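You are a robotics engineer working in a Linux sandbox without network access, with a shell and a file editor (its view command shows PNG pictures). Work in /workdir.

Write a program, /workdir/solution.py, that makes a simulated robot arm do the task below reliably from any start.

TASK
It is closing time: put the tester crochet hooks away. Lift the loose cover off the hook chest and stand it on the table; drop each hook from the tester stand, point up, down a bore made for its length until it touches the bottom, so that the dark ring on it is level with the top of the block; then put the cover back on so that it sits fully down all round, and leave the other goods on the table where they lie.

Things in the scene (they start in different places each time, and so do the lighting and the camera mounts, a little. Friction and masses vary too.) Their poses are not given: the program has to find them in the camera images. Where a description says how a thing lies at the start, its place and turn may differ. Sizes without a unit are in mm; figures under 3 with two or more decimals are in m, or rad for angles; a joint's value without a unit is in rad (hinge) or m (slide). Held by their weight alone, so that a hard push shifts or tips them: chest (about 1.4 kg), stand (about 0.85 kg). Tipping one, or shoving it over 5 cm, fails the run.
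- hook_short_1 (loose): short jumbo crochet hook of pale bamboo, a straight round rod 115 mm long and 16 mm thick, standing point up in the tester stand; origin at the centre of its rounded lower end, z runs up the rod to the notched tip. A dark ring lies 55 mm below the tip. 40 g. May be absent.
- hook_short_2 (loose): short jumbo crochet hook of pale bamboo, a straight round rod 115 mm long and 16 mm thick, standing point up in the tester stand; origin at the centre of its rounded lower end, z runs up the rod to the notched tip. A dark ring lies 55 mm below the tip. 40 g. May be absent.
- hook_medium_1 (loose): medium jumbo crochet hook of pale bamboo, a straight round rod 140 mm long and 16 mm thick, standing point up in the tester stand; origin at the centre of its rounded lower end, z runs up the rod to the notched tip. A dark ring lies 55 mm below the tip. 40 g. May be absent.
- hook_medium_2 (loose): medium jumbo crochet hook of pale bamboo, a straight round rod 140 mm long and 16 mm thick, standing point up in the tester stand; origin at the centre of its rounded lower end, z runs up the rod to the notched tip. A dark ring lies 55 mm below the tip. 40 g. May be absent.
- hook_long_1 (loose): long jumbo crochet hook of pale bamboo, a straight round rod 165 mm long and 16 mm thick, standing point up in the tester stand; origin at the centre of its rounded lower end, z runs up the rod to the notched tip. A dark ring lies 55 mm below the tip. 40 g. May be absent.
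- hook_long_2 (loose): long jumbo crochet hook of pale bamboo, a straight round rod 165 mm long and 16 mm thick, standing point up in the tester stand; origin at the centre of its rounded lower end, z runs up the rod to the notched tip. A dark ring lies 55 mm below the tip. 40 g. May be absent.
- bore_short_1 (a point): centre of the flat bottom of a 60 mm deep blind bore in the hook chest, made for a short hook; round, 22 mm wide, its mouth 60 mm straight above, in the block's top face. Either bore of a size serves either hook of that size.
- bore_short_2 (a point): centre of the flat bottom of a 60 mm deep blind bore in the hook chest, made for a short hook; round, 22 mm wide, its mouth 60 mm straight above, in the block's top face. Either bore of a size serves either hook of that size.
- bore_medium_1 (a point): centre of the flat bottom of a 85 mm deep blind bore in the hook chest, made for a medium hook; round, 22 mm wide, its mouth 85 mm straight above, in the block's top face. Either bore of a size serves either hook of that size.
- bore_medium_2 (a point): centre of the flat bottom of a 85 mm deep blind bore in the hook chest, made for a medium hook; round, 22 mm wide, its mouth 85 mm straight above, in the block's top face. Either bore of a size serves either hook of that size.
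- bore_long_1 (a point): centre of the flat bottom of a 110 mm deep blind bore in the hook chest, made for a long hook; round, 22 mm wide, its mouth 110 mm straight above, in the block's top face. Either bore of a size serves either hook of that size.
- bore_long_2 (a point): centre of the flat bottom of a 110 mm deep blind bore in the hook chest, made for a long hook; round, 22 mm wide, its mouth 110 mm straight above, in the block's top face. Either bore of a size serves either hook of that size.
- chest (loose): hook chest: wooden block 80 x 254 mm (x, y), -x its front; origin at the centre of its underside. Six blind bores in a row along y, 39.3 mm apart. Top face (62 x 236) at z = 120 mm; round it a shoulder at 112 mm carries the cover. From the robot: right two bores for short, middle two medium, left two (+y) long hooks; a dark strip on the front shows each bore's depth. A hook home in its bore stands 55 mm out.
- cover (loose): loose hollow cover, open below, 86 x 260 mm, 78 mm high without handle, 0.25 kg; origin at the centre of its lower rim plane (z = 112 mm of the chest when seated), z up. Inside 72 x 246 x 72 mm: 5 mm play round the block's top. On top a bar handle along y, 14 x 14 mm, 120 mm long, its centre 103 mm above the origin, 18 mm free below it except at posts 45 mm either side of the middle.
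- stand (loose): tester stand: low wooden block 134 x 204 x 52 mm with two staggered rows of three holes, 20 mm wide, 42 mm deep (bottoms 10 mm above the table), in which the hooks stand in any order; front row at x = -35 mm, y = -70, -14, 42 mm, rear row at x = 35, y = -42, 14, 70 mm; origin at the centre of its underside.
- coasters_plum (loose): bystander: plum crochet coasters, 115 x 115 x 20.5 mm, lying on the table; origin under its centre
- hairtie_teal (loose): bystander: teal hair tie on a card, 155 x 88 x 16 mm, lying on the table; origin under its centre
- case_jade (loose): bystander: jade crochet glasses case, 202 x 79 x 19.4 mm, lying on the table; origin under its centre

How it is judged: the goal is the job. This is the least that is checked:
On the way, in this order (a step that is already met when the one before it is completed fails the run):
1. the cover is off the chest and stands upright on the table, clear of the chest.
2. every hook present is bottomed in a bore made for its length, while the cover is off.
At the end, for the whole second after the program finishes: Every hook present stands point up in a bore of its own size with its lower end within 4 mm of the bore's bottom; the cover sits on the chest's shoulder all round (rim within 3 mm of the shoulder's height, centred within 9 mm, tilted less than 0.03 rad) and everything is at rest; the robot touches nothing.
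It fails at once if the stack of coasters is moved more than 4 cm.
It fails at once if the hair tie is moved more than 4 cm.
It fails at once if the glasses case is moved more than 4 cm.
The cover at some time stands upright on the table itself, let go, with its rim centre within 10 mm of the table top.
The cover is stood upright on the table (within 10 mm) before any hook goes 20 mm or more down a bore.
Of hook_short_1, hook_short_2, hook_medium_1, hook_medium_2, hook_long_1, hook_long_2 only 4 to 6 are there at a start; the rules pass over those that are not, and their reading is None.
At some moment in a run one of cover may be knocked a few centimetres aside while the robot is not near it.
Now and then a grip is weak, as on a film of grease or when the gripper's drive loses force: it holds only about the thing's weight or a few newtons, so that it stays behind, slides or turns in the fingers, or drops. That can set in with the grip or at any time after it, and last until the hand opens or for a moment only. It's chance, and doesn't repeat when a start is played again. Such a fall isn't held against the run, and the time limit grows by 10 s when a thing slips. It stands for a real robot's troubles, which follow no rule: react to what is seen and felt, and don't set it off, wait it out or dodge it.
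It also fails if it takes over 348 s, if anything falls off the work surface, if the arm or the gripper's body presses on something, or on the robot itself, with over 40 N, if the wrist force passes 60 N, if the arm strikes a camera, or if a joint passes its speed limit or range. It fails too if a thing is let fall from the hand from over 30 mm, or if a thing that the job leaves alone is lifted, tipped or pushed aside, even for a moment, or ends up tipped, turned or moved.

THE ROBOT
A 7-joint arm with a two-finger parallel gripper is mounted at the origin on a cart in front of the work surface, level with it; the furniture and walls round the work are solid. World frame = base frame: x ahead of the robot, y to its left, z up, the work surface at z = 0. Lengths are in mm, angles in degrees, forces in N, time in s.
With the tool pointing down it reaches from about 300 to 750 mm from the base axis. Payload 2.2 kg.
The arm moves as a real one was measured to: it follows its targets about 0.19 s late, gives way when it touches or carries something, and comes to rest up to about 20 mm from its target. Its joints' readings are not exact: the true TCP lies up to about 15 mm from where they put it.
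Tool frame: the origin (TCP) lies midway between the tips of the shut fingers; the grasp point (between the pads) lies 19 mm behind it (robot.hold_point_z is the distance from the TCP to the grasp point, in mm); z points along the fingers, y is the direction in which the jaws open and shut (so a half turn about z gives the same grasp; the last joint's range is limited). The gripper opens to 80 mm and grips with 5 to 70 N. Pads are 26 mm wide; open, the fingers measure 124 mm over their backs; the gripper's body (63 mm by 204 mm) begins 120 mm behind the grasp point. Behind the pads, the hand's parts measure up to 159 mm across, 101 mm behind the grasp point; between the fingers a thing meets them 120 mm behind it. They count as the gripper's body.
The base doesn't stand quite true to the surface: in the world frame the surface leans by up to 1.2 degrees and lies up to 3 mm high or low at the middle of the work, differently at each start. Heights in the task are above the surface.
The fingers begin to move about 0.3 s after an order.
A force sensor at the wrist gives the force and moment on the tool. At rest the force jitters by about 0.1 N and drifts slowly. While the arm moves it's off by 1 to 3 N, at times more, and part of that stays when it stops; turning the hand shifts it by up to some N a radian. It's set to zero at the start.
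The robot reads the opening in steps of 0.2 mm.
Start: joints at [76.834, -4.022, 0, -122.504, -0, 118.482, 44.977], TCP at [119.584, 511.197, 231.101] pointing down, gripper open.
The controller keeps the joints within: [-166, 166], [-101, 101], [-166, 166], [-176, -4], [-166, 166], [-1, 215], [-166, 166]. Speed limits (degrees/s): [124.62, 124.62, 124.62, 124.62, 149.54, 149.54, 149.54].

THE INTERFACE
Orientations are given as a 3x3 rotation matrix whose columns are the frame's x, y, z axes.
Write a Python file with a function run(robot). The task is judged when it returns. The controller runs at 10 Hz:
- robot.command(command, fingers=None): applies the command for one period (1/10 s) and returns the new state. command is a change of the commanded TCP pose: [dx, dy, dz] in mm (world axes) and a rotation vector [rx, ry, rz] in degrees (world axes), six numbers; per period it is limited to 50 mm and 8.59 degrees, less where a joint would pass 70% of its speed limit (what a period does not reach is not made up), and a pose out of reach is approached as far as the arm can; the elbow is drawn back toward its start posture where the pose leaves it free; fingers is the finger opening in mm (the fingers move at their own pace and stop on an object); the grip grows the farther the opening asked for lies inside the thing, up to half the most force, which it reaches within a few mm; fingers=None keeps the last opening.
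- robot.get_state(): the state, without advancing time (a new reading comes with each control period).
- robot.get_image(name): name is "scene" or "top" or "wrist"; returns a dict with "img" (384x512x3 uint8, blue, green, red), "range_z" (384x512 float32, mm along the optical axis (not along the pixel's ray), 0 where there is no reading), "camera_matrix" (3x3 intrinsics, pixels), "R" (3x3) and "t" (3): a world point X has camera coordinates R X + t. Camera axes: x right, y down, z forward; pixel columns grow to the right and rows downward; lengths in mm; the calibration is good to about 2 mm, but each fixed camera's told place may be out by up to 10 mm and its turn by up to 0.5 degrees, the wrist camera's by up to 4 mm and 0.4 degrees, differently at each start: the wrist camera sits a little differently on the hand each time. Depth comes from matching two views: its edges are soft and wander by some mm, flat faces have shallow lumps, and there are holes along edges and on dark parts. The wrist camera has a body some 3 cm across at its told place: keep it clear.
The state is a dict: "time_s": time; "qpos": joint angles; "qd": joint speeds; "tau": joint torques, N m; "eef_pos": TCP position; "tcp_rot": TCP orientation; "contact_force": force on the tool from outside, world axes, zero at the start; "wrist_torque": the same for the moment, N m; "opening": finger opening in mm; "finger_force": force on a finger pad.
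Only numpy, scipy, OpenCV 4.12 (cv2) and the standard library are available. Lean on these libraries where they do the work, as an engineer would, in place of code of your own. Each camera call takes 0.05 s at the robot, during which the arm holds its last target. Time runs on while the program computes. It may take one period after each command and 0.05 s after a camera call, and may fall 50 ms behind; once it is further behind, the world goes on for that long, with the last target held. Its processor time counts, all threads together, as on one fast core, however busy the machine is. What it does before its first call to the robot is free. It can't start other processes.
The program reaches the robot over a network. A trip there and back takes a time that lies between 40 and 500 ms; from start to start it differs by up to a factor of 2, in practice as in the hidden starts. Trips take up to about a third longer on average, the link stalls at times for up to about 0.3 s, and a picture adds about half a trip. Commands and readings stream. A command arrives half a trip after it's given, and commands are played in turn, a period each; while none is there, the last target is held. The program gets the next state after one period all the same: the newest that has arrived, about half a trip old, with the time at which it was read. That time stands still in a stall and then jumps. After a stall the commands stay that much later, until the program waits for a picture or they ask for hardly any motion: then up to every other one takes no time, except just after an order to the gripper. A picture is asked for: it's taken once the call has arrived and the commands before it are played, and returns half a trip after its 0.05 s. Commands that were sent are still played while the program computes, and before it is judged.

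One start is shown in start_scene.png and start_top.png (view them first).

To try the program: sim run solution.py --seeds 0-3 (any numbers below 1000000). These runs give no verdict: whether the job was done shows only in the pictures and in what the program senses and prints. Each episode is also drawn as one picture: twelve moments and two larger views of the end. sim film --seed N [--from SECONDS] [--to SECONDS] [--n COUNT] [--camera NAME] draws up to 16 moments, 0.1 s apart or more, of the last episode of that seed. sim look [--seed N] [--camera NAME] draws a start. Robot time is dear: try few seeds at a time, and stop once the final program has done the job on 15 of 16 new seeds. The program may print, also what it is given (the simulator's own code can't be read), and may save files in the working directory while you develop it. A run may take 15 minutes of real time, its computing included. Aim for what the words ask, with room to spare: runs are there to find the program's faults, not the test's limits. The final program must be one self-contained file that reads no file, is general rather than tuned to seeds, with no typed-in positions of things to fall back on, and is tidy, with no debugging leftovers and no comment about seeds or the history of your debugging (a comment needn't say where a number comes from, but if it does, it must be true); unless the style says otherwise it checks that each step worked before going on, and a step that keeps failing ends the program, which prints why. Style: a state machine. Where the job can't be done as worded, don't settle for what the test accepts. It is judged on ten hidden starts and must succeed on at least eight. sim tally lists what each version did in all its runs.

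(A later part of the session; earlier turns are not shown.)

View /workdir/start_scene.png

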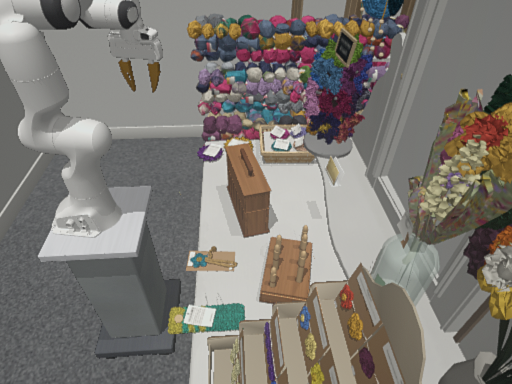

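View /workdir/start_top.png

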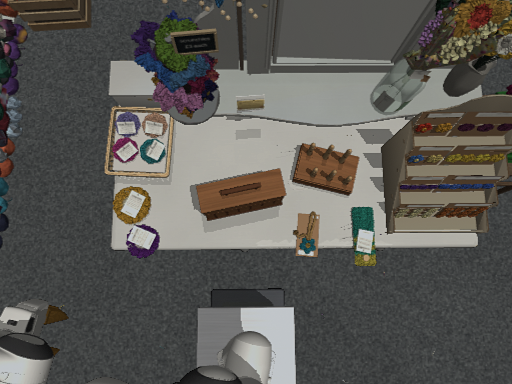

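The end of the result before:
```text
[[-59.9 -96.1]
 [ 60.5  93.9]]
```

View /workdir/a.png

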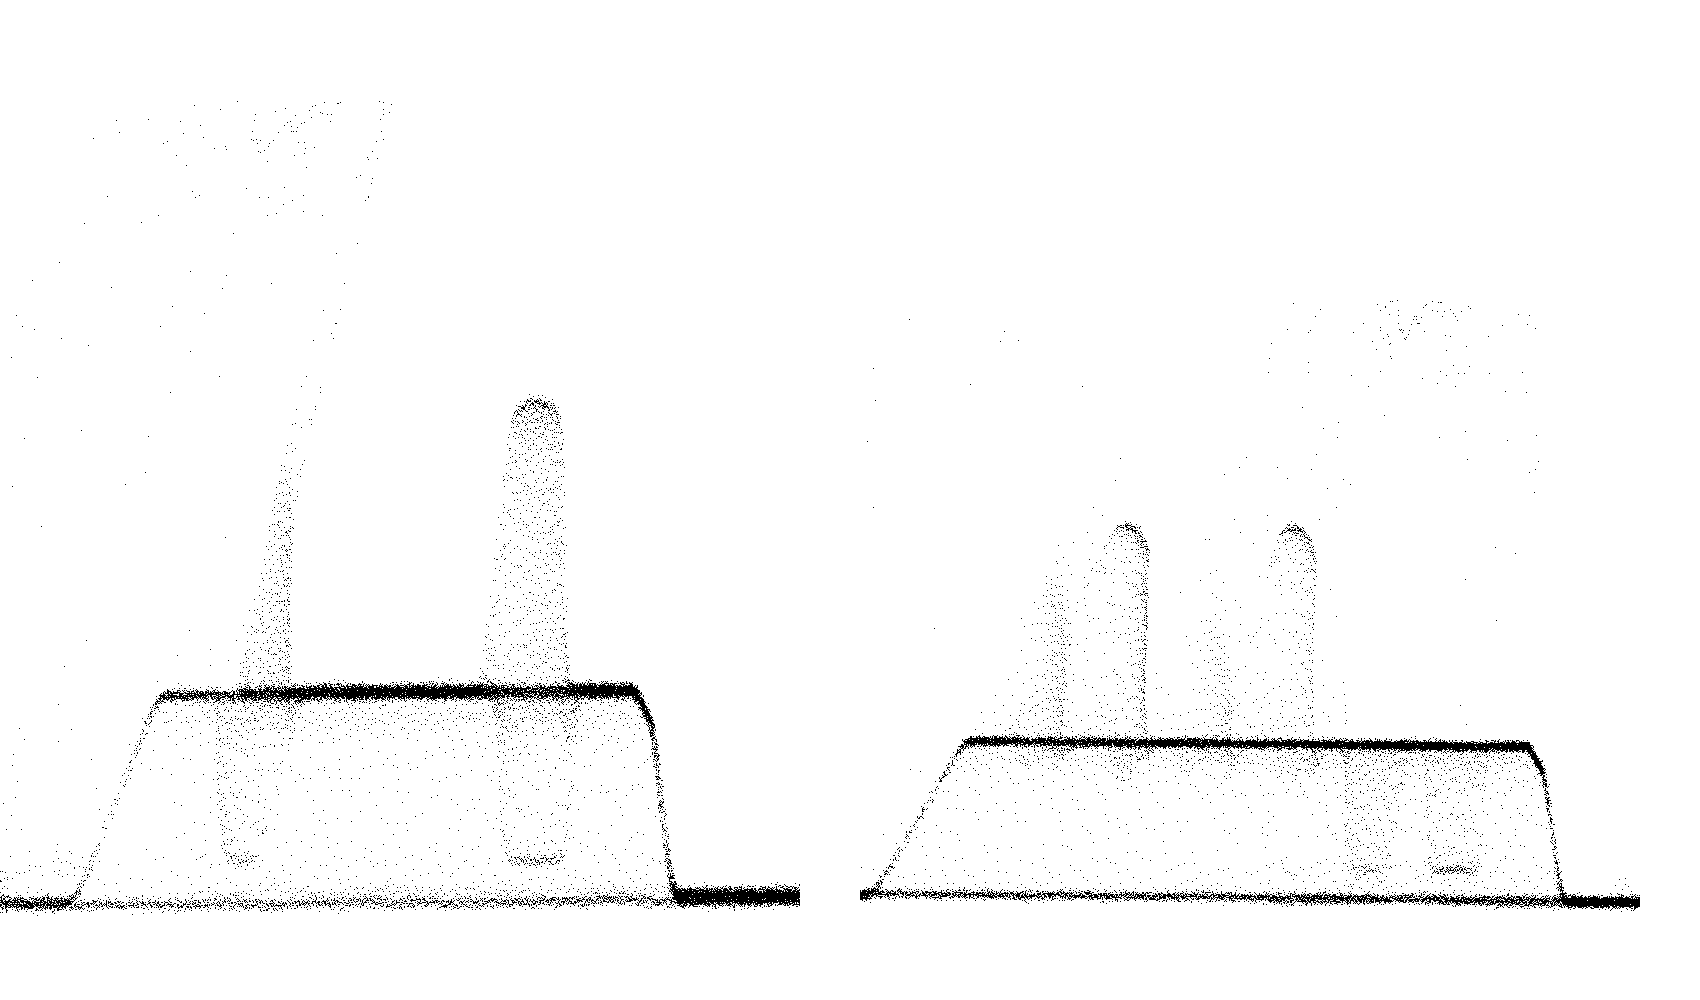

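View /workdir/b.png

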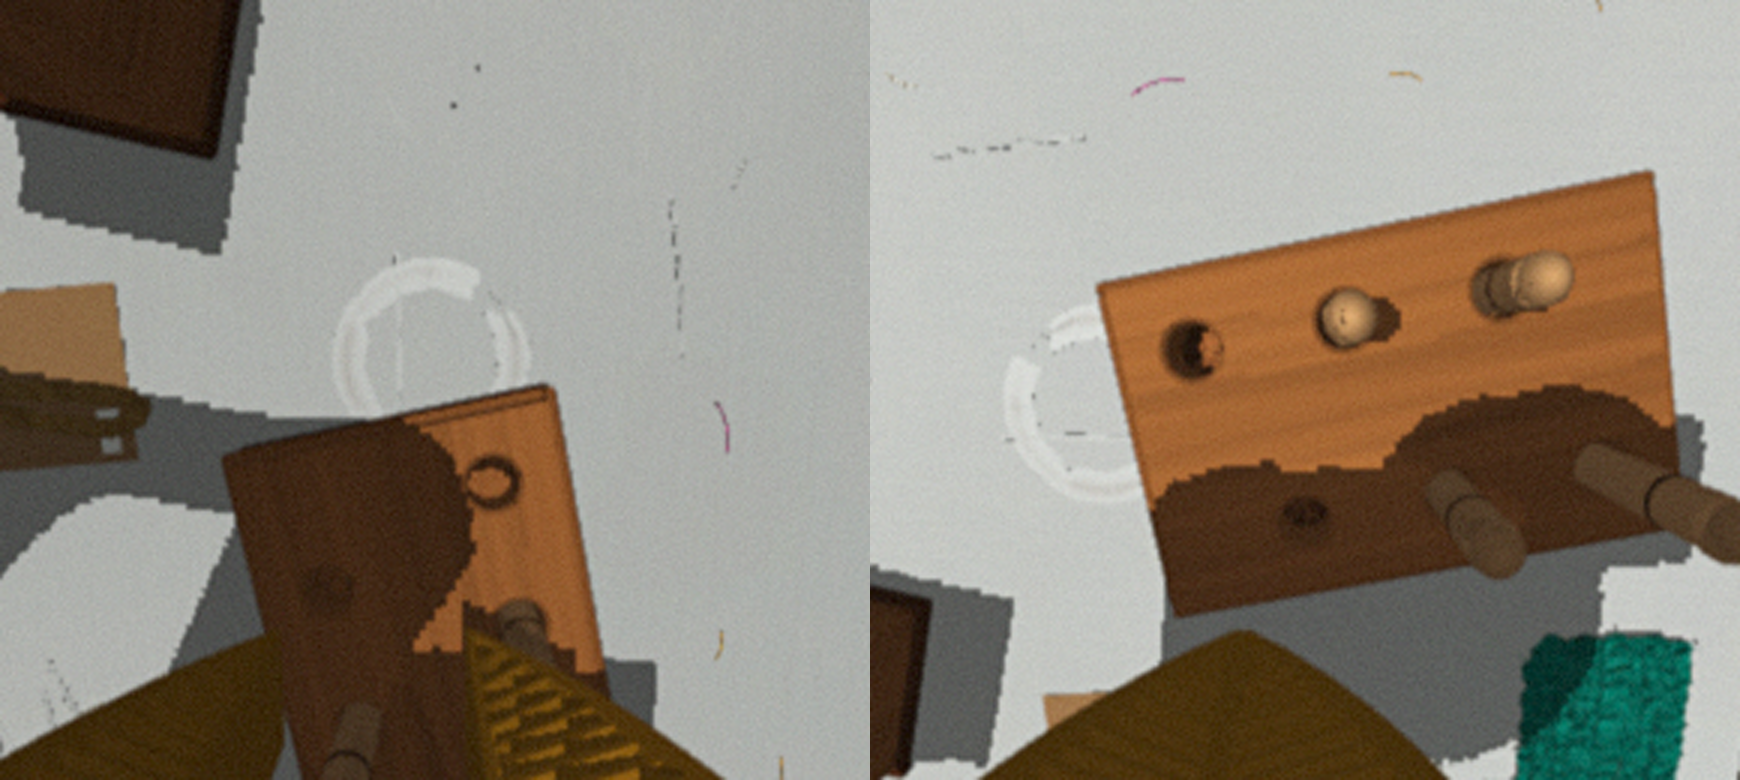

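```bash
cd /workdir; cat > p1_base.py <<'E'
"""Put the tester crochet hooks away in the hook chest.

A state machine (Job) takes the cover off, moves the hooks one by one and puts the cover back.
The overhead camera gives the rough layout and the obstacles.  Whatever has to be exact is measured
with the wrist camera from close to the pose in which it is used, so that the arm's errors cancel.
Units: mm, degrees, N, s.
"""
from collections import deque
from dataclasses import dataclass

import cv2
import numpy as np
from scipy import ndimage
from scipy.optimize import least_squares
from scipy.spatial.transform import Rotation
from scipy.special import expit

X, Y, Z = np.eye(3)
ORIGIN = np.zeros(3)

# The things, each in its own frame.
ROD_RADIUS = 8.0
HOOK_LENGTHS = (115.0, 140.0, 165.0)
HOOK_OUT = 55.0                      # tip above the block when home, and tip to ring
CHEST_TOP, SHOULDER = 120.0, 112.0
BORE_PITCH, BORE_RADIUS = 39.3, 11.0
BORE_MOUTHS = np.array([[0.0, (i - 2.5) * BORE_PITCH, CHEST_TOP] for i in range(6)])
BORE_LENGTHS = np.repeat(HOOK_LENGTHS, 2)
STAND_TOP, STAND_FLOOR = 52.0, 10.0
STAND_MOUTHS = np.array([[x, y, STAND_TOP] for x, y in
                         ((-35, -70), (-35, -14), (-35, 42), (35, -42), (35, 14), (35, 70))])
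COVER_TOP, BAR_CENTRE = 78.0, 103.0
CHEST_HALF, STAND_HALF, COVER_HALF = (40.0, 127.0), (67.0, 102.0), (43.0, 130.0)
COVER_WEIGHT, HOOK_WEIGHT = 2.45, 0.4

# The hand.
JAWS_ALONG_X = np.array([[0.0, 1, 0], [1, 0, 0], [0, 0, -1]])   # tool axes in an upright frame
FINGERTIP_CORNER = 12.0              # tool x of the fingertip corners nearest the camera
HOOK_GRIP_DEPTH = 40.0               # TCP below a hook's tip
COVER_GRIP = np.array([0.0, 4.0, BAR_CENTRE - 16.0])            # TCP in the cover's frame
WIDE, AJAR, SHUT = 80.0, 36.0, 0.0

TIME_LIMIT = 348.0


class Retry(Exception):
    """A step did not work; the job goes on from the given state."""

    def __init__(self, why, state=None):
        super().__init__(why)
        self.state = state


class Abort(Exception):
    """The job cannot be finished."""


# ---------------------------------------------------------------- geometry

def unit(v):
    return v / np.linalg.norm(v)


def turn(vector):
    """Rotation matrix of a rotation vector."""
    return Rotation.from_rotvec(vector, degrees=True).as_matrix()


def turn_between(start, end):
    """Rotation vector, in world axes, from one orientation to another."""
    return Rotation.from_matrix(end @ start.T).as_rotvec(degrees=True)


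def angle_between(a, b):
    return np.degrees(np.arctan2(np.linalg.norm(np.cross(a, b)), a @ b))


def upright(yaw, up=Z):
    """Orientation with its z axis along `up` and the given heading."""
    y = unit(np.cross(up, turn(yaw * Z)[:, 0]))
    return np.column_stack([np.cross(y, up), y, up])


@dataclass(frozen=True)
class Pose:
    p: np.ndarray
    R: np.ndarray

    def world(self, points):
        return np.asarray(points, float) @ self.R.T + self.p

    def local(self, points):
        return (points - self.p) @ self.R

    def __matmul__(self, other):
        return Pose(self.world(other.p), self.R @ other.R)

    def inverse(self):
        return Pose(self.local(ORIGIN), self.R.T)

    def shifted(self, offset):
        return Pose(self.p + offset, self.R)

    def error_from(self, other):
        """The six numbers that take `other` to this pose."""
        return np.r_[self.p - other.p, turn_between(other.R, self.R)]

    @property
    def up(self):
        return self.R[:, 2]

    @property
    def yaw(self):
        return np.degrees(np.arctan2(self.R[1, 0], self.R[0, 0]))


def placing(point, at, R):
    """The pose of orientation R that puts its own `point` at the world position `at`."""
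    return Pose(at - R @ point, R)


def rectangle(half_x, half_y):
    """Signed distance function of a centred rectangle, negative inside."""
    return lambda q: np.maximum(np.abs(q[..., 0]) - half_x, np.abs(q[..., 1]) - half_y)


def grid(xs, ys, zs):
    return np.stack(np.meshgrid(xs, ys, zs, indexing="ij"), -1).reshape(-1, 3).astype(float)


# ---------------------------------------------------------------- the arm

# Modified Denavit-Hartenberg rows (a, d, alpha).
LINKS = ((0, 333, 0), (0, 0, -90), (0, 316, 90), (82.5, 0, 90), (-82.5, 384, -90), (0, 0, 90), (88, 0, 90))
FLANGE, TCP = 107.0, 312.3           # along the last joint's axis
HAND_TURN = turn(-44.977 * Z)
JOINT_LOW = np.array([-166, -101, -166, -176, -166, -1, -166.0])
JOINT_HIGH = np.array([166, 101, 166, -4, 166, 215, 166.0])
JOINT_SPEED = 0.45 * np.array([124.62] * 4 + [149.54] * 3)
WRIST_REACH = 690.0                  # shoulder to wrist, with the elbow still well bent

# A model of the arm's own controller: its stiffness (SI units), joint friction (N m) and sag (N).
JOINT_STIFFNESS = np.diag([40.0, 30, 50, 25, 35, 25, 10])
FLANGE_STIFFNESS = np.diag([400.0, 400, 400, 15, 15, 15])
JOINT_FRICTION = np.array([0.35, 0.9, 0.2, 0.6, 0.75, 0.65, 0.28])
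SAG = 3.0


def joint_frames(q):
    frames, T = [], np.eye(4)
    for (a, d, alpha), angle in zip(LINKS, np.radians(q)):
        ca, sa = np.cos(np.radians(alpha)), np.sin(np.radians(alpha))
        c, s = np.cos(angle), np.sin(angle)
        T = T @ np.array([[c, -s, 0, a], [s * ca, c * ca, -sa, -d * sa], [s * sa, c * sa, ca, d * ca], [0, 0, 0, 1]])
        frames.append(T)
    return np.array(frames)


def jacobian(frames, along=TCP):
    """Jacobian (m and rad, per rad) of a point on the last joint's axis."""
    axes, origins = frames[:, :3, 2], frames[:, :3, 3]
    return np.vstack([np.cross(axes, origins[-1] + along * axes[-1] - origins).T / 1000, axes.T])


TO_SI = np.r_[[1e-3] * 3, [np.pi / 180] * 3]


def solve_joints(pose, q, rounds=2):
    """Joint angles near q that put the TCP at the pose, the elbow drawn upright."""
    for _ in range(rounds):
        frames = joint_frames(q)
        R = frames[-1, :3, :3]
        error = pose.error_from(Pose(frames[-1, :3, 3] + TCP * R[:, 2], R @ HAND_TURN))
        J = jacobian(frames)
        pull = np.radians([0, 0, -0.3 * q[2], 0, 0, 0, 0])
        q = q + np.degrees(pull + J.T @ np.linalg.solve(J @ J.T + 1e-5 * np.eye(6), error * TO_SI - J @ pull))
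    return q


def wrist_distance(pose):
    hub = pose.p - TCP * pose.R[:, 2] - 333 * Z
    along = hub @ pose.R[:, 2]
    return np.hypot(along, np.sqrt(hub @ hub - along ** 2) - 88)


def reachable(pose, point=ORIGIN):
    """The pose, tilted outward about a point of the tool as far as the arm's reach demands."""
    at = pose.world(point)
    axis = unit(np.cross(at, Z))
    for tilt in range(0, 30, 2):
        tilted = placing(point, at, turn(tilt * axis) @ pose.R)
        if wrist_distance(tilted) <= WRIST_REACH:
            break
    return tilted


class Arm:
    """Makes the TCP follow a reference pose in spite of the joints' friction and the arm's sag."""

    def __init__(self, robot):
        self.robot = robot
        self.state = robot.get_state()
        self.reference = self.commanded = self.pose
        self.trim = np.zeros(6)
        self.load = 0.0
        self.fingers = WIDE
        self.fresh = True
        self.speed = 0.0
        self.forces = deque([self.state["contact_force"]], maxlen=3)

    @property
    def pose(self):
        return Pose(self.state["eef_pos"], self.state["tcp_rot"])

    @property
    def opening(self):
        return self.state["opening"]

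    @property
    def force(self):
        return np.mean(self.forces, axis=0)

    @property
    def empty(self):
        return self.fingers == SHUT and self.opening < 7

    def step(self):
        """One period: command the reference plus the deflection that friction and weight will take away."""
        frames = joint_frames(self.state["qpos"])
        J, J_flange = jacobian(frames), jacobian(frames, FLANGE)
        lacking = np.degrees(np.linalg.pinv(J) @ (self.reference.error_from(self.pose) * TO_SI))
        torque = JOINT_FRICTION * np.clip(lacking / 0.15, -1, 1) + J[2] * (SAG + self.load)
        stiffness = JOINT_STIFFNESS + J_flange.T @ FLANGE_STIFFNESS @ J_flange
        offset = J @ np.linalg.solve(stiffness, torque) / TO_SI + self.trim
        target = Pose(self.reference.p + offset[:3], turn(offset[3:]) @ self.reference.R)
        change = target.error_from(self.commanded)
        change /= max(1.0, np.linalg.norm(change[:3]) / 45, np.linalg.norm(change[3:]) / 8)
        self.commanded = Pose(self.commanded.p + change[:3], turn(change[3:]) @ self.commanded.R)
        before, self.state = self.state, self.robot.command(change, self.fingers)
        elapsed = self.state["time_s"] - before["time_s"]
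        self.fresh = elapsed > 0.02
        if self.fresh:
            self.speed = np.linalg.norm(self.state["eef_pos"] - before["eef_pos"]) / elapsed
            self.forces.append(self.state["contact_force"])

    def path(self, poses, speed, point):
        """One reference pose a period through the given poses, with rounded corners."""
        knots, times, q = [self.reference], [0.0], self.state["qpos"]
        for goal in poses:
            start = knots[-1]
            a, b, rotation = start.world(point), goal.world(point), turn_between(start.R, goal.R)
            distance, angle = np.linalg.norm(b - a), np.linalg.norm(rotation)
            count = int(max(distance / 50, angle / 15)) + 1
            for share in np.arange(1, count + 1) / count:
                knots.append(placing(point, a + share * (b - a), turn(share * rotation) @ start.R))
                previous, q = q, solve_joints(knots[-1], q)
                times.append(times[-1] + max(distance / count / speed, angle / count / 55,
                                             np.max(np.abs(q - previous) / JOINT_SPEED), 1e-3))
        quats = Rotation.from_matrix([k.R for k in knots]).as_quat()
        for i in range(1, len(quats)):
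            quats[i] *= np.sign(quats[i] @ quats[i - 1])
        table = np.c_[[k.world(point) for k in knots], quats]
        window = 5 if speed > 100 else 3
        clock = np.arange(1, np.ceil(times[-1] * 10) + window) / 10
        rows = np.array([np.mean([np.interp(clock - lag / 10, times, column) for lag in range(window)], axis=0)
                         for column in table.T]).T
        return [placing(point, row[:3], R) for row, R in zip(rows, Rotation.from_quat(rows[:, 3:]).as_matrix())]

    def move(self, *poses, speed=250.0, point=ORIGIN, guard=12.0):
        """Go through the poses.  Stops short and returns False on a bump, or if what is held is lost."""
        rest = self.force
        for self.reference in self.path(poses, speed, point):
            self.step()
            if self.empty or np.linalg.norm(self.state["contact_force"] - rest) > guard:
                self.relax()
                return False
        return True

    def settle(self, tolerance=3.0, point=ORIGIN, periods=25):
        """Wait until the point of the tool is at rest on its reference, trimming what the model leaves."""
        for count in range(periods):
            self.step()
            error = self.reference.error_from(self.pose)
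            miss = np.linalg.norm(self.reference.world(point) - self.pose.world(point))
            if count < 2 or not self.fresh or self.speed > max(5.0, 2 * tolerance):
                continue
            if miss < tolerance and np.linalg.norm(error[3:]) < 0.5 * tolerance:
                return
            if count > 4:
                self.trim = np.clip(self.trim + 0.2 * error, -25, 25)

    def press(self, goal, speed, force, point=ORIGIN):
        """Go straight to the goal until something pushes back with the force; True if it did."""
        rest = self.force
        direction = unit(goal.world(point) - self.reference.world(point))
        for self.reference in self.path([goal], speed, point) + [goal] * 6:
            self.step()
            if (rest - self.state["contact_force"]) @ direction > force:
                self.relax()
                return True
            if self.empty:
                break
        return False

    def relax(self):
        """Stop pushing: take the measured pose as the reference."""
        self.reference = self.pose

    def wait(self, periods):
        for _ in range(periods):
            self.step()

    def grip(self):
        """Shut the fingers and return the opening at which they stop."""
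        self.fingers, start = SHUT, self.opening
        for _ in range(30):
            before = self.opening
            self.step()
            if self.fresh and self.opening < start - 2 and before - self.opening < 0.3:
                break
        return self.opening

    def release(self, opening=AJAR):
        self.fingers, self.load = opening, 0.0
        for _ in range(30):
            self.step()
            if self.opening > opening - 4:
                break


E
cat > p2_see.py <<'E'
# ---------------------------------------------------------------- seeing

def fit_plane(points, plane, bands):
    """Refine z = a x + b y + c on the points within ever narrower bands of it."""
    rows = np.c_[points[:, :2], np.ones(len(points))]
    for band in bands:
        near = np.abs(rows @ plane - points[:, 2]) < band
        if near.sum() < 100:
            break
        plane = np.linalg.lstsq(rows[near], points[near, 2], rcond=None)[0]
    return plane


class View:
    """One picture as world points, with the table's plane as it appears in it."""

    def __init__(self, shot, camera, table, scale=1.0, tool=None):
        self.image, self.K, self.camera, self.tool = shot["img"], shot["camera_matrix"], camera, tool
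        depth = shot["range_z"] * np.float32(scale)
        rows, columns = np.indices(depth.shape, np.float32)
        rays = np.dstack([(columns - self.K[0, 2]) / self.K[0, 0], (rows - self.K[1, 2]) / self.K[1, 1],
                          np.ones_like(depth)])
        self.points = camera.world(rays * depth[..., None])
        self.depth, self.valid = depth, depth > 0
        # Pixels on a jump in depth hang in mid air.
        box = np.ones((3, 3), np.uint8)
        jump = cv2.dilate(depth, box) - cv2.erode(np.where(self.valid, depth, np.float32(1e5)), box)
        self.solid = self.valid & (jump < 0.035 * depth)
        sample = self.points[::4, ::4][self.solid[::4, ::4]]
        self.table = fit_plane(sample[sample[:, 0] > 300], table, (20, 10, 5, 3))
        self.up = unit(np.r_[-self.table[:2], 1])

    def height(self, points):
        return points[..., 2] - points[..., :2] @ self.table[:2] - self.table[2]

    def on_table(self, xy, yaw, height=0.0):
        return Pose(np.r_[xy[:2], xy[:2] @ self.table[:2] + self.table[2]] + height * self.up, upright(yaw, self.up))

    def pixel(self, points):
        q = self.camera.local(points) @ self.K.T
        return q[..., :2] / q[..., 2:]

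    def redness(self):
        """Near 0 on white and grey, high on wood, bamboo and the fingers, in light as in shade."""
        blue, _, red = cv2.split(self.image.astype(np.float32))
        return (red - blue) / (red + blue + 1)


class WristCamera:
    """The wrist camera, its mount corrected by where it sees the open fingertips."""

    def __init__(self, arm):
        self.arm, self.scale, self.table = arm, 1.0, np.zeros(3)
        shot = arm.robot.get_image("wrist")
        self.told_mount = arm.pose.inverse() @ told_pose(shot)
        view = View(shot, self.told_mount, self.table)
        redness = view.redness()
        corners = []
        for side in (-1, 1):
            u, v = view.pixel(np.array([FINGERTIP_CORNER, side * arm.opening / 2, 0]))
            rows, columns = np.mgrid[v - 14:v + 14:0.25, u - 14:u + 14:0.25]
            finger = ndimage.map_coordinates(redness, [rows, columns], order=1) > 0.3
            best = np.argmin(np.where(finger, rows + 0.6 * side * columns, np.inf))
            ray = self.told_mount.R @ np.linalg.solve(view.K, [columns.flat[best], rows.flat[best], 1])
            corners.append(ray / ray[2])
        distance = (arm.opening + 1.0) / (corners[1][1] - corners[0][1])
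        place = FINGERTIP_CORNER * X - distance * np.mean(corners, axis=0)
        plausible = np.linalg.norm(place - self.told_mount.p) < 8
        self.mount = Pose(place, self.told_mount.R) if plausible else self.told_mount

    def look(self):
        shot = self.arm.robot.get_image("wrist")
        tool = told_pose(shot) @ self.told_mount.inverse()
        view = View(shot, tool @ self.mount, self.table, self.scale, tool)
        self.table = view.table
        view.in_hand = tool.local(view.points)
        x, y, z = np.moveaxis(view.in_hand, -1, 0)
        view.fingers = view.valid & (z < 3) & (np.abs(x) < 16 - 0.1 * z) & (np.abs(y) > self.arm.opening / 2 - 2.5)
        view.fingers &= np.abs(y) < self.arm.opening / 2 + 8 - 0.35 * z
        return view


def told_pose(shot):
    return Pose(shot["t"], shot["R"]).inverse()


def bore_outline(q):
    nearest = (np.clip(np.round(q[..., 1] / BORE_PITCH + 2.5), 0, 5) - 2.5) * BORE_PITCH
    return BORE_RADIUS - np.hypot(q[..., 0], q[..., 1] - nearest)


# Outlines of level faces: (height, signed distance function); the first is the main face.
COVER_OUTLINES = ((COVER_TOP, rectangle(*COVER_HALF)), (BAR_CENTRE + 7, rectangle(7, 60)))
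CHEST_OUTLINES = ((CHEST_TOP, rectangle(31, 118)), (CHEST_TOP, bore_outline), (SHOULDER, rectangle(*CHEST_HALF)))
STAND_OUTLINES = ((STAND_TOP, rectangle(60, 95)),)


def fit_outlines(view, pose, outlines, may_tilt=False, blurs=(4.0, 1.5, 0.7)):
    """Refine a pose: height and tilt on its main face, then place and heading on its faces' edges.

    A pixel is on a face or looks past it; pixels that something nearer hides say nothing.
    Returns None if the thing is not there.
    """
    level, face = outlines[0]
    sample = view.points[::3, ::3][view.solid[::3, ::3]]
    if not may_tilt:
        centre = pose.world(level * Z)
        pose = placing(level * Z, centre, upright(pose.yaw, view.up))
    q = pose.local(sample) - level * Z
    q = q[(face(q) < -4) & (np.abs(q[:, 2]) < 12)]
    if len(q) < 60:
        return None
    plane = np.array([0, 0, np.median(q[:, 2])])
    if may_tilt:
        plane = fit_plane(q, plane, (10, 5, 2.5))
    pose = pose @ placing(level * Z, (level + plane[2]) * Z, upright(0, unit(np.r_[-plane[:2], 1])))

    local, eye = pose.local(view.points), pose.local(view.camera.p)
    edges = []
    for level, face in outlines:
        hidden = cv2.dilate(np.uint8(view.valid & (local[..., 2] > level + 4)), np.ones((5, 5), np.uint8))
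        q = local[view.valid & (hidden == 0)]
        on = q[:, 2] > level - 4
        upper, lower = (eye[:2] + (q[:, :2] - eye[:2]) * np.where(on, 1, (eye[2] - z) / (eye[2] - q[:, 2]))[:, None]
                        for z in (level, level - 4))
        near = np.abs(face(upper)) < 6 * blurs[0]
        edges.append((face, upper[near], lower[near], on[near]))

    def moved(q, shift):
        c, s = np.cos(shift[2] / 100), np.sin(shift[2] / 100)
        return (q - shift[:2]) @ np.array([[c, -s], [s, c]])

    def misfit(shift, chosen, blur):
        parts = [expit(-(np.minimum(face(moved(upper, shift)), face(moved(lower, shift))) + shrink) / blur) - on
                 for (face, upper, lower, on), shrink in zip(chosen, shift[3:])]
        return np.concatenate(parts + [0.05 * shift[:3], 0.5 * (shift[3:] - 1)])

    shift = np.r_[0.0, 0, 0, np.ones(len(edges))]
    for blur in blurs:
        chosen = []
        for face, upper, lower, on in edges:
            near = np.flatnonzero(np.abs(face(moved(upper, shift))) < 5 * blur)
            near = near[::len(near) // 2000 + 1]
            chosen.append((face, upper[near], lower[near], on[near]))
        fit = least_squares(misfit, shift, args=(chosen, blur), method="lm", xtol=1e-2, ftol=1e-3, x_scale=1.0)
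        shift = fit.x
    if len(fit.fun) < 300 or np.mean(np.abs(fit.fun) > 0.7) > 0.12 or np.abs(shift[3:] - 1).max() > 4:
        return None
    return pose @ Pose(np.r_[shift[:2], 0], turn(np.degrees(shift[2] / 100) * Z))


def patches(mask):
    """The connected parts of a mask, largest first."""
    opened = cv2.morphologyEx(np.uint8(mask), cv2.MORPH_OPEN, np.ones((3, 3), np.uint8))
    _, labels, stats, _ = cv2.connectedComponentsWithStats(opened)
    return [labels == 1 + i for i in np.argsort(-stats[1:, cv2.CC_STAT_AREA])[:8]]


def enclosing(points):
    """Centre, heading of the short side, width and length of the least rectangle round the points."""
    centre, (width, length), yaw = cv2.minAreaRect(np.float32(points[:, :2]))
    if width > length:
        width, length, yaw = length, width, yaw + 90
    return np.array(centre), (yaw + 90) % 180 - 90, width, length


def find_block(view, level, outline_size, band):
    """Rough pose of the wooden block whose top is a rectangle of the given size at the given height."""
    mask = view.valid & (np.abs(view.height(view.points) - level) < band) & (view.redness() > 0.2)
    best, least = None, 60.0
    for patch in patches(cv2.morphologyEx(np.uint8(mask), cv2.MORPH_CLOSE, np.ones((3, 3), np.uint8))):
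        points = view.points[patch & mask]
        if len(points) > 200:
            centre, yaw, *size = enclosing(points)
            misfit = np.abs(np.subtract(size, outline_size)).sum()
            if misfit < least:
                best, least = view.on_table(centre, yaw), misfit
    return best


def find_tip(view, block, mouth):
    """The tip of the hook that stands in a hole, or None."""
    q = block.local(view.points[view.solid & ~view.fingers]) - mouth
    q = q[(np.hypot(q[:, 0], q[:, 1]) < 19) & (q[:, 2] > 15) & (q[:, 2] < 150)]
    if len(q) < 12:
        return None
    cap = q[q[:, 2] > np.sort(q[:, 2])[-6] - 4]
    return block.world(mouth + np.r_[np.median(cap[:, :2], axis=0), np.percentile(cap[:, 2], 85)])


class Surroundings:
    """What the overhead camera saw at the start: the bare table, and the height of all that stays put."""

    CELL, CORNER, SHAPE = 5.0, np.array([250.0, -700.0]), (140, 280)

    def __init__(self, view, correction, chest, stand):
        points = view.points[view.valid]
        heights = view.height(points)
        plain = np.abs(view.redness()[view.valid]) < 0.13
        points = points + correction
        cells, inside = self.cells(points)
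        self.heights = np.zeros(self.SHAPE)
        movable = ((rectangle(*COVER_HALF)(chest.local(points)) < 12) & (heights < 245)
                   | (rectangle(*STAND_HALF)(stand.local(points)) < 12) & (heights < 200))
        keep = inside & ~movable & view.solid[view.valid] & (heights > 9)
        np.maximum.at(self.heights, tuple(cells[keep].T), heights[keep])
        self.heights = ndimage.grey_closing(self.heights, 3)

        level = inside & (np.abs(heights) < 9)
        bare, goods, table = (np.zeros(self.SHAPE, np.uint8) for _ in range(3))
        bare[tuple(cells[level & plain].T)] = 1
        goods[tuple(cells[level & ~plain].T)] = 1
        bare = cv2.morphologyEx(bare, cv2.MORPH_OPEN, np.ones((3, 3), np.uint8))
        cv2.fillConvexPoly(table, cv2.convexHull(cv2.findNonZero(bare)), 1)
        self.bare = (table > 0) & (self.heights == 0) & ~ndimage.binary_opening(goods, np.ones((2, 2)))
        coarse = self.heights.reshape(70, 2, 140, 2).max(axis=(1, 3))
        self.distance = 10 * ndimage.distance_transform_edt(10 * np.arange(65) > coarse[..., None]) - 5

    def cells(self, points):
        cells = np.floor((points[..., :2] - self.CORNER) / self.CELL).astype(int)
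        return np.clip(cells, 0, np.subtract(self.SHAPE, 1)), np.all((cells >= 0) & (cells < self.SHAPE), axis=-1)

    def lookup(self, layer, points):
        cells, _ = self.cells(points)
        return layer[cells[..., 0], cells[..., 1]]

    def clearance(self, points):
        """Distance of each point from the table and the furniture."""
        index = np.concatenate([(points[..., :2] - self.CORNER) / 10 - 0.5, points[..., 2:] / 10], axis=-1)
        return ndimage.map_coordinates(self.distance, np.moveaxis(index, -1, 0), order=1, mode="nearest")

    def free_table(self, blocks):
        """For each cell, the distance to the nearest thing or edge of the table."""
        centres = (np.moveaxis(np.indices(self.SHAPE), 0, -1) + 0.5) * self.CELL + self.CORNER
        centres = np.dstack([centres, np.zeros(self.SHAPE)])
        free = self.bare.copy()
        for pose, half in blocks:
            free &= rectangle(*half)(pose.local(centres)) > 0
        return self.CELL * ndimage.distance_transform_edt(free)


# Points on the hand's body, the camera and the wrist, in the tool frame.
HAND_POINTS = np.vstack([grid((-32, 32), np.linspace(-102, 102, 7), (-139, -175, -210)),
                         grid((-25, 25), (-80, 80), (-120,)),
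                         grid((85,), (-25, 10, 45), (-168, -205)),
                         grid((-45, 45), (-45, 45), (-250, -300, -350))])


E
cat > p3_job.py <<'E'
# ---------------------------------------------------------------- the job

@dataclass
class Hook:
    length: float
    tip: np.ndarray
    hole: int


class Job:
    """The state machine: each state is a method that checks its own work and names the next state."""

    TRIES = 4

    def __init__(self, robot):
        self.robot = robot
        self.arm = Arm(robot)
        self.camera = WristCamera(self.arm)
        self.chest = self.stand = self.cover = self.surroundings = None
        self.hooks, self.hook, self.filled = [], None, set()
        self.closing = False

    def run(self):
        state, failures = self.survey, {}
        while state is not None:
            try:
                if self.arm.state["time_s"] > TIME_LIMIT + 40:
                    raise Abort("out of time")
                state = state()
            except Retry as trouble:
                step = (state.__name__, len(self.filled))
                failures[step] = failures.get(step, 0) + 1
                self.say(f"{state.__name__}: {trouble}")
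                if failures[step] >= self.TRIES:
                    raise Abort(f"{state.__name__} keeps failing: {trouble}") from None
                state = trouble.state or state

    def say(self, text):
        print(f"[{self.arm.state['time_s']:5.1f} s] {text}")

    # ---- shared moves

    def travel(self, goal, height=0.0, point=ORIGIN, tolerance=5.0):
        """Take a point of the tool to the goal, up and over at the given height."""
        arm = self.arm
        waypoints = [pose.shifted((height - pose.world(point)[2]) * Z)
                     for pose in (arm.reference, goal) if pose.world(point)[2] < height - 5]
        if len(waypoints) == 1 and goal.world(point)[2] >= height - 5:
            pass
        arrived = arm.move(*(reachable(pose, point) for pose in waypoints + [goal]), point=point)
        if arrived:
            arm.settle(tolerance, point)
        return arrived and not arm.empty

    def look_from(self, pose, height=0.0):
        if not self.travel(pose, height):
            raise Retry("bumped into something")
        return self.camera.look()

    def hand_clearance(self, pose):
        return self.surroundings.clearance(pose.world(HAND_POINTS)).min()

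    # ---- states: layout

    def survey(self):
        """Find chest and stand from above, then exactly with the wrist camera."""
        shot = self.robot.get_image("top")
        overhead = View(shot, told_pose(shot), np.zeros(3))
        lid = SHOULDER + COVER_TOP
        chest = find_block(overhead, lid, 2 * np.array(COVER_HALF), 12)
        stand = find_block(overhead, STAND_TOP, (120, 190), 12)
        if chest is None or stand is None:
            raise Retry("chest or stand not seen from above")
        above = chest @ Pose(np.array([0, 0, lid + 135]), JAWS_ALONG_X)
        if self.arm.pose.p[0] < 250:
            self.arm.move(Pose(np.array([330.0, 330.0, above.p[2]]), upright(-20) @ JAWS_ALONG_X), above)
        view = self.look_from(above)
        rough = find_block(view, lid, 2 * np.array(COVER_HALF), 8) or view.on_table(chest.p, chest.yaw)
        cover = fit_outlines(view, rough.shifted(SHOULDER * view.up), COVER_OUTLINES, True, (8, 3, 1.5, 0.7))
        if cover is None:
            raise Retry("cover not seen")
        self.camera.scale *= np.clip(lid / view.height(cover.world(COVER_TOP * Z)), 0.985, 1.015)
        self.cover = cover
        self.chest = view.on_table(cover.world(-SHOULDER * Z), cover.yaw)
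        correction = self.chest.p - chest.p
        self.stand = stand.shifted(correction)
        self.surroundings = Surroundings(overhead, correction, self.chest, self.stand)
        return self.grip_cover

    # ---- states: the cover

    def grip_cover(self):
        arm = self.arm
        arm.fingers = 50.0
        view = self.look_from(self.cover @ Pose(COVER_GRIP + [0, 8, 45], JAWS_ALONG_X), 250)
        cover = fit_outlines(view, self.cover, COVER_OUTLINES, True)
        if cover is None:
            raise Retry("cover not where it was")
        self.cover = cover
        grip = cover @ Pose(COVER_GRIP, JAWS_ALONG_X)
        arm.move(grip.shifted(25 * cover.up), grip, speed=70)
        arm.settle(1.5)
        if not 11 < arm.grip() < 18:
            arm.release()
            raise Retry("missed the handle")
        arm.load = COVER_WEIGHT
        return self.seat_cover if self.closing else self.park_cover

    def held_cover(self):
        """The cover's pose in the tool frame."""
        view = self.camera.look()
        cover = fit_outlines(view, view.tool @ Pose(COVER_GRIP, JAWS_ALONG_X).inverse(), COVER_OUTLINES, True)
        if cover is None:
            raise Abort("cover not seen in hand")
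        return view.tool.inverse() @ cover

    def parking_place(self):
        """The place on the table with most room for the cover and for the hand above it."""
        room = self.surroundings.free_table([(self.chest, CHEST_HALF), (self.stand, STAND_HALF)])
        centres = grid(np.arange(330, 720, 6), np.arange(-400, 400, 10), (0,))
        centres = centres[(self.surroundings.lookup(room, centres) > COVER_HALF[0])
                          & (np.linalg.norm(centres, axis=1) < 700)]
        footprint = grid((-43, 0, 43), np.linspace(-130, 130, 14), (0,))
        hand = Pose(COVER_GRIP, JAWS_ALONG_X).world(HAND_POINTS)
        best, most = None, -np.inf
        for yaw in np.arange(-30, 31, 5):
            R = upright(yaw)
            gap = self.surroundings.lookup(room, centres[:, None] + footprint @ R.T).min(axis=1)
            places = centres[gap > 10]
            if len(places):
                headroom = self.surroundings.clearance(places[:, None] + hand @ R.T).min(axis=1)
                score = (np.minimum(np.minimum(gap[gap > 10], headroom - 5), 55) - 0.1 * abs(yaw - self.chest.yaw)
                         - 0.03 * np.linalg.norm(places - self.chest.p, axis=1))
                if score.max() > most:
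                    best, most = (places[np.argmax(score)], yaw), score.max()
        if best is None:
            raise Abort("no room on the table for the cover")
        self.say(f"parking {best} {most}")
        plane = self.camera.table
        return Pose(np.r_[best[0][:2], best[0][:2] @ plane[:2] + plane[2]], upright(best[1], self.chest.up))

    def park_cover(self):
        arm = self.arm
        place = self.parking_place()
        arm.move(arm.reference.shifted(35 * self.chest.up), speed=70)
        arm.settle(5)
        held = self.held_cover()
        down = place @ held.inverse()
        self.travel(down.shifted(20 * place.up), arm.reference.p[2], tolerance=3)
        touched = arm.press(down.shifted(-14 * place.up), 20, COVER_WEIGHT + 2)
        self.cover = arm.pose @ held
        self.say(f"parked {touched} {place.local(self.cover.p)}")
        arm.release(50)
        arm.move(arm.reference.shifted(60 * Z))
        arm.settle(5)
        view = self.camera.look()
        cover = fit_outlines(view, self.cover, COVER_OUTLINES, True)
        self.say(f"{view.height(cover.p)} {angle_between(cover.up, view.up)}")
        self.cover = cover
        return self.find_chest

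    def seat_cover(self):
        arm = self.arm
        arm.move(arm.reference.shifted(30 * Z), speed=70)
        seat = self.chest.shifted(SHOULDER * self.chest.up)
        grip = Pose(COVER_GRIP, JAWS_ALONG_X)
        self.travel((seat @ grip).shifted(85 * seat.up), (seat @ grip).p[2] + 85)
        held = self.held_cover()
        down = seat @ held.inverse()
        arm.move(down.shifted(75 * seat.up), down.shifted(18 * seat.up), speed=60, point=held.p)
        arm.settle(0.8, held.p)
        touched = arm.press(down.shifted(-14 * seat.up), 15, COVER_WEIGHT + 2, held.p)
        self.cover = arm.pose @ held
        self.say(f"seated {touched} {seat.local(self.cover.p)}")
        arm.release(50)
        arm.move(arm.reference.shifted(60 * Z))
        arm.settle(5)
        view = self.camera.look()
        cover = fit_outlines(view, self.cover, COVER_OUTLINES, True)
        self.say(f"{view.height(cover.p)} {angle_between(cover.up, view.up)} {seat.local(cover.p)}")
        return None

    # ---- states: the hooks

    def find_chest(self):
        self.arm.fingers = WIDE
        view = self.look_from(self.chest @ Pose(np.array([0, 4, 225]), JAWS_ALONG_X), 225)
        chest = fit_outlines(view, self.chest, CHEST_OUTLINES)
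        if chest is None:
            raise Retry("chest not seen")
        self.say(f"chest {self.chest.local(chest.p)} {chest.yaw - self.chest.yaw}")
        self.chest = chest
        self.say([None if t is None else chest.local(t).round(1) for t in (find_tip(view, chest, m) for m in BORE_MOUTHS)])
        return self.grip_cover if self.closing else self.find_hooks

    def find_hooks(self):
        view = self.look_from(self.stand @ Pose(np.array([-85, 0, 245]), upright(-90) @ JAWS_ALONG_X))
        rough = find_block(view, STAND_TOP, (120, 190), 5) or self.stand
        stand = fit_outlines(view, rough, STAND_OUTLINES)
        if stand is None:
            raise Retry("stand not seen")
        self.stand, self.hooks = stand, []
        for hole, mouth in enumerate(STAND_MOUTHS):
            tip = find_tip(view, stand, mouth)
            if tip is not None:
                length = stand.local(tip)[2] - STAND_FLOOR
                self.say(f"hook {hole} {stand.local(tip) - mouth} {length}")
                self.hooks.append(Hook(min(HOOK_LENGTHS, key=lambda known: abs(known - length)), tip, hole))
        return self.next_hook

    def next_hook(self):
        if not self.hooks:
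            self.closing = True
            return self.find_chest
        self.hooks.sort(key=lambda hook: (hook.length, -np.linalg.norm(hook.tip - self.chest.p)))
        self.hook = self.hooks.pop()
        return self.grip_hook

    def grip_hook(self):
        arm, hook = self.arm, self.hook
        arm.fingers = AJAR
        up = self.stand.up
        options = [Pose(hook.tip - HOOK_GRIP_DEPTH * up, upright(self.chest.yaw + swing, up) @ JAWS_ALONG_X)
                   for swing in (0, -15, 15, -30, 30, -45, 45, -60, -75, -90)]
        R = max(options, key=lambda pose: min(self.hand_clearance(pose), 35)).R
        self.say(f"clear {[round(self.hand_clearance(pose)) for pose in options]}")
        view = self.look_from(Pose(hook.tip + 25 * up - 12 * R[:, 0], R), 205)
        tip = find_tip(view, self.stand, STAND_MOUTHS[hook.hole])
        if tip is None:
            raise Retry("hook not seen")
        self.say(f"tip {tip - hook.tip}")
        grip = Pose(tip - HOOK_GRIP_DEPTH * view.up, upright(Pose(ORIGIN, R @ JAWS_ALONG_X).yaw, view.up) @ JAWS_ALONG_X)
        arm.move(grip.shifted(50 * view.up), grip, speed=80)
        arm.settle(1.5)
        self.say(f"grip {arm.grip()}")
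        arm.load = HOOK_WEIGHT
        arm.move(grip.shifted(55 * view.up), speed=70)
        return self.insert_hook

    def insert_hook(self):
        arm, hook = self.arm, self.hook
        bore = max(i for i in range(6) if BORE_LENGTHS[i] == hook.length and i not in self.filled)
        butt = (hook.length - HOOK_GRIP_DEPTH) * Z
        R = self.chest.R @ JAWS_ALONG_X
        height = max([h.tip[2] for h in self.hooks] + [CHEST_TOP + 15]) + 25
        self.travel(placing(butt, self.chest.world(BORE_MOUTHS[bore] + [0, -20, 35]), R), height, butt, 3)
        view = self.camera.look()
        chest = fit_outlines(view, self.chest, CHEST_OUTLINES, blurs=(2.5, 0.7))
        self.say(f"chest {self.chest.local(chest.p)} {chest.yaw - self.chest.yaw}")
        self.chest = chest
        mouth = placing(butt, chest.world(BORE_MOUTHS[bore]), chest.R @ JAWS_ALONG_X)
        arm.move(mouth.shifted(20 * chest.up), mouth.shifted(6 * chest.up), speed=50, point=butt)
        arm.settle(0.8, butt)
        depth = hook.length - HOOK_OUT
        touched = arm.press(mouth.shifted(-(depth + 10) * chest.up), 35, 4, butt)
        self.say(f"in {touched} {chest.local(arm.pose.world(butt)) - BORE_MOUTHS[bore]} {depth}")
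        arm.release()
        arm.move(arm.reference.shifted(70 * chest.up))
        arm.settle(5)
        view = self.camera.look()
        self.say(f"tip {chest.local(find_tip(view, chest, BORE_MOUTHS[bore])) - BORE_MOUTHS[bore]}")
        self.filled.add(bore)
        return self.next_hook


def run(robot):
    job = Job(robot)
    try:
        job.run()
    except Abort as reason:
        job.say(f"stopped: {reason}")
E
cat > dev_tail.py <<'E'


_run = run
def run(robot):
    import pickle, traceback, time, io, builtins
    np.set_printoptions(precision=2, suppress=True, linewidth=200)
    rec = {'shots': [], 'log': [], 'views': []}
    J = {}
    oi = Job.__init__
    def init(self, r):
        J['j'] = self; oi(self, r)
    Job.__init__ = init
    os_ = Arm.step
    def step(self):
        os_(self); rec['log'].append((self.reference.p, self.reference.R, self.state, self.trim.copy(), self.fingers))
    Arm.step = step
    class W:
        hold_point_z = robot.hold_point_z
        def get_state(s): return robot.get_state()
        def command(s, *a, **k): return robot.command(*a, **k)
        def get_image(s, n):
            f = robot.get_image(n); j = J['j']
            import sys
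            fr = sys._getframe(1); names = []
            while fr and len(names) < 4: names.append(fr.f_code.co_name); fr = fr.f_back
            pp = lambda o: None if o is None else (o.p, o.R)
            cam = getattr(j, 'camera', None)
            rec['shots'].append(dict(f, name=n, s=robot.get_state(), who=names, chest=pp(getattr(j, 'chest', None)), stand=pp(getattr(j, 'stand', None)), cover=pp(getattr(j, 'cover', None)),
                 length=getattr(getattr(j, 'hook', None), 'length', None), cam=cam and (pp(cam.told_mount), pp(cam.mount), cam.scale, cam.table)))
            return f
    try:
        _run(W())
    except Exception:
        print(traceback.format_exc())
    name = 'd/run_%d.pkl' % (time.time() * 1000 % 1e8)
    print(name)
    pickle.dump(rec, open(name, 'wb'))
E
cat > mk.sh <<'E'
cat p1_base.py p2_see.py p3_job.py > solution.py; cat solution.py dev_tail.py > dev.py
E
cat > off.py <<'E'
import os;os.environ['OPENBLAS_NUM_THREADS']='1'
import pickle,glob,time,sys
from solution import *
np.set_printoptions(precision=2,suppress=True,linewidth=200)
class FR:
    def __init__(s,f):s.f=f
    def get_image(s,n):return s.f
class FA: pass
def mkview(f):
    c=WristCamera.__new__(WristCamera);a=FA();a.robot=FR(f);a.opening=f['s']['opening'];c.arm=a
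    c.told_mount=Pose(*f['cam'][0]);c.mount=Pose(*f['cam'][1]);c.scale=f['cam'][2];c.table=f['cam'][3]
    return c.look()
def load(n=None):
    p=sorted(glob.glob('d/run_*'),key=os.path.getmtime)[-1] if n is None else glob.glob('d/run_*%s.pkl'%n)[0]
    return pickle.load(open(p,'rb'))
E
sh mk.sh; cat > t0.py <<'E'
from off import *
ims=[]
for p in sorted(glob.glob('d/start*')):
    d=pickle.load(open(p,'rb'));t=time.time()
    v=View(d['top'],told_pose(d['top']),np.zeros(3));t1=time.time()
    j=Job.__new__(Job);j.chest=find_block(v,190,(86,260),12);j.stand=find_block(v,52,(120,190),12);t2=time.time()
    j.surroundings=S=Surroundings(v,np.zeros(3),j.chest,j.stand);t3=time.time()
    a=FA();a.robot=FR(d['wrist']);a.pose=Pose(d['s']['eef_pos'],d['s']['tcp_rot']);a.opening=80.4;a.state=d['s'];j.arm=a;j.camera=WristCamera(a);t4=time.time()
    pl=j.parking_place();print(j.chest.p,j.stand.p,j.camera.mount.p-j.camera.told_mount.p,np.diff([t,t1,t2,t3,t4,time.time()]))
    im=cv2.applyColorMap(np.uint8(np.clip(S.heights/2,0,255)),cv2.COLORMAP_TURBO);im[S.bare]=255;im=cv2.resize(im,None,fx=3,fy=3,interpolation=0)
    for po,h in((j.chest,CHEST_HALF),(j.stand,STAND_HALF),(pl,COVER_HALF)):
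        c=po.world([[h[0]*a,h[1]*b,0] for a,b in((1,1),(1,-1),(-1,-1),(-1,1))])[:,:2];cv2.polylines(im,[np.int32((c-S.CORNER)/5*3)[:,::-1].copy()],True,(0,0,255))
    ims.append(im[::-1,::-1])
cv2.imwrite('a.png',np.vstack([np.hstack(ims[i:i+2]) for i in range(0,8,2)]))
E
python3 t0.py
```

View /workdir/a.png

```text
Traceback (most recent call last):
  File "/workdir/t0.py", line 9, in <module>
    pl=j.parking_place();print(j.chest.p,j.stand.p,j.camera.mount.p-j.camera.told_mount.p,np.diff([t,t1,t2,t3,t4,time.time()]))
  File "/workdir/solution.py", line 715, in parking_place
    raise Abort("no room on the table for the cover")
solution.Abort: no room on the table for the cover
```

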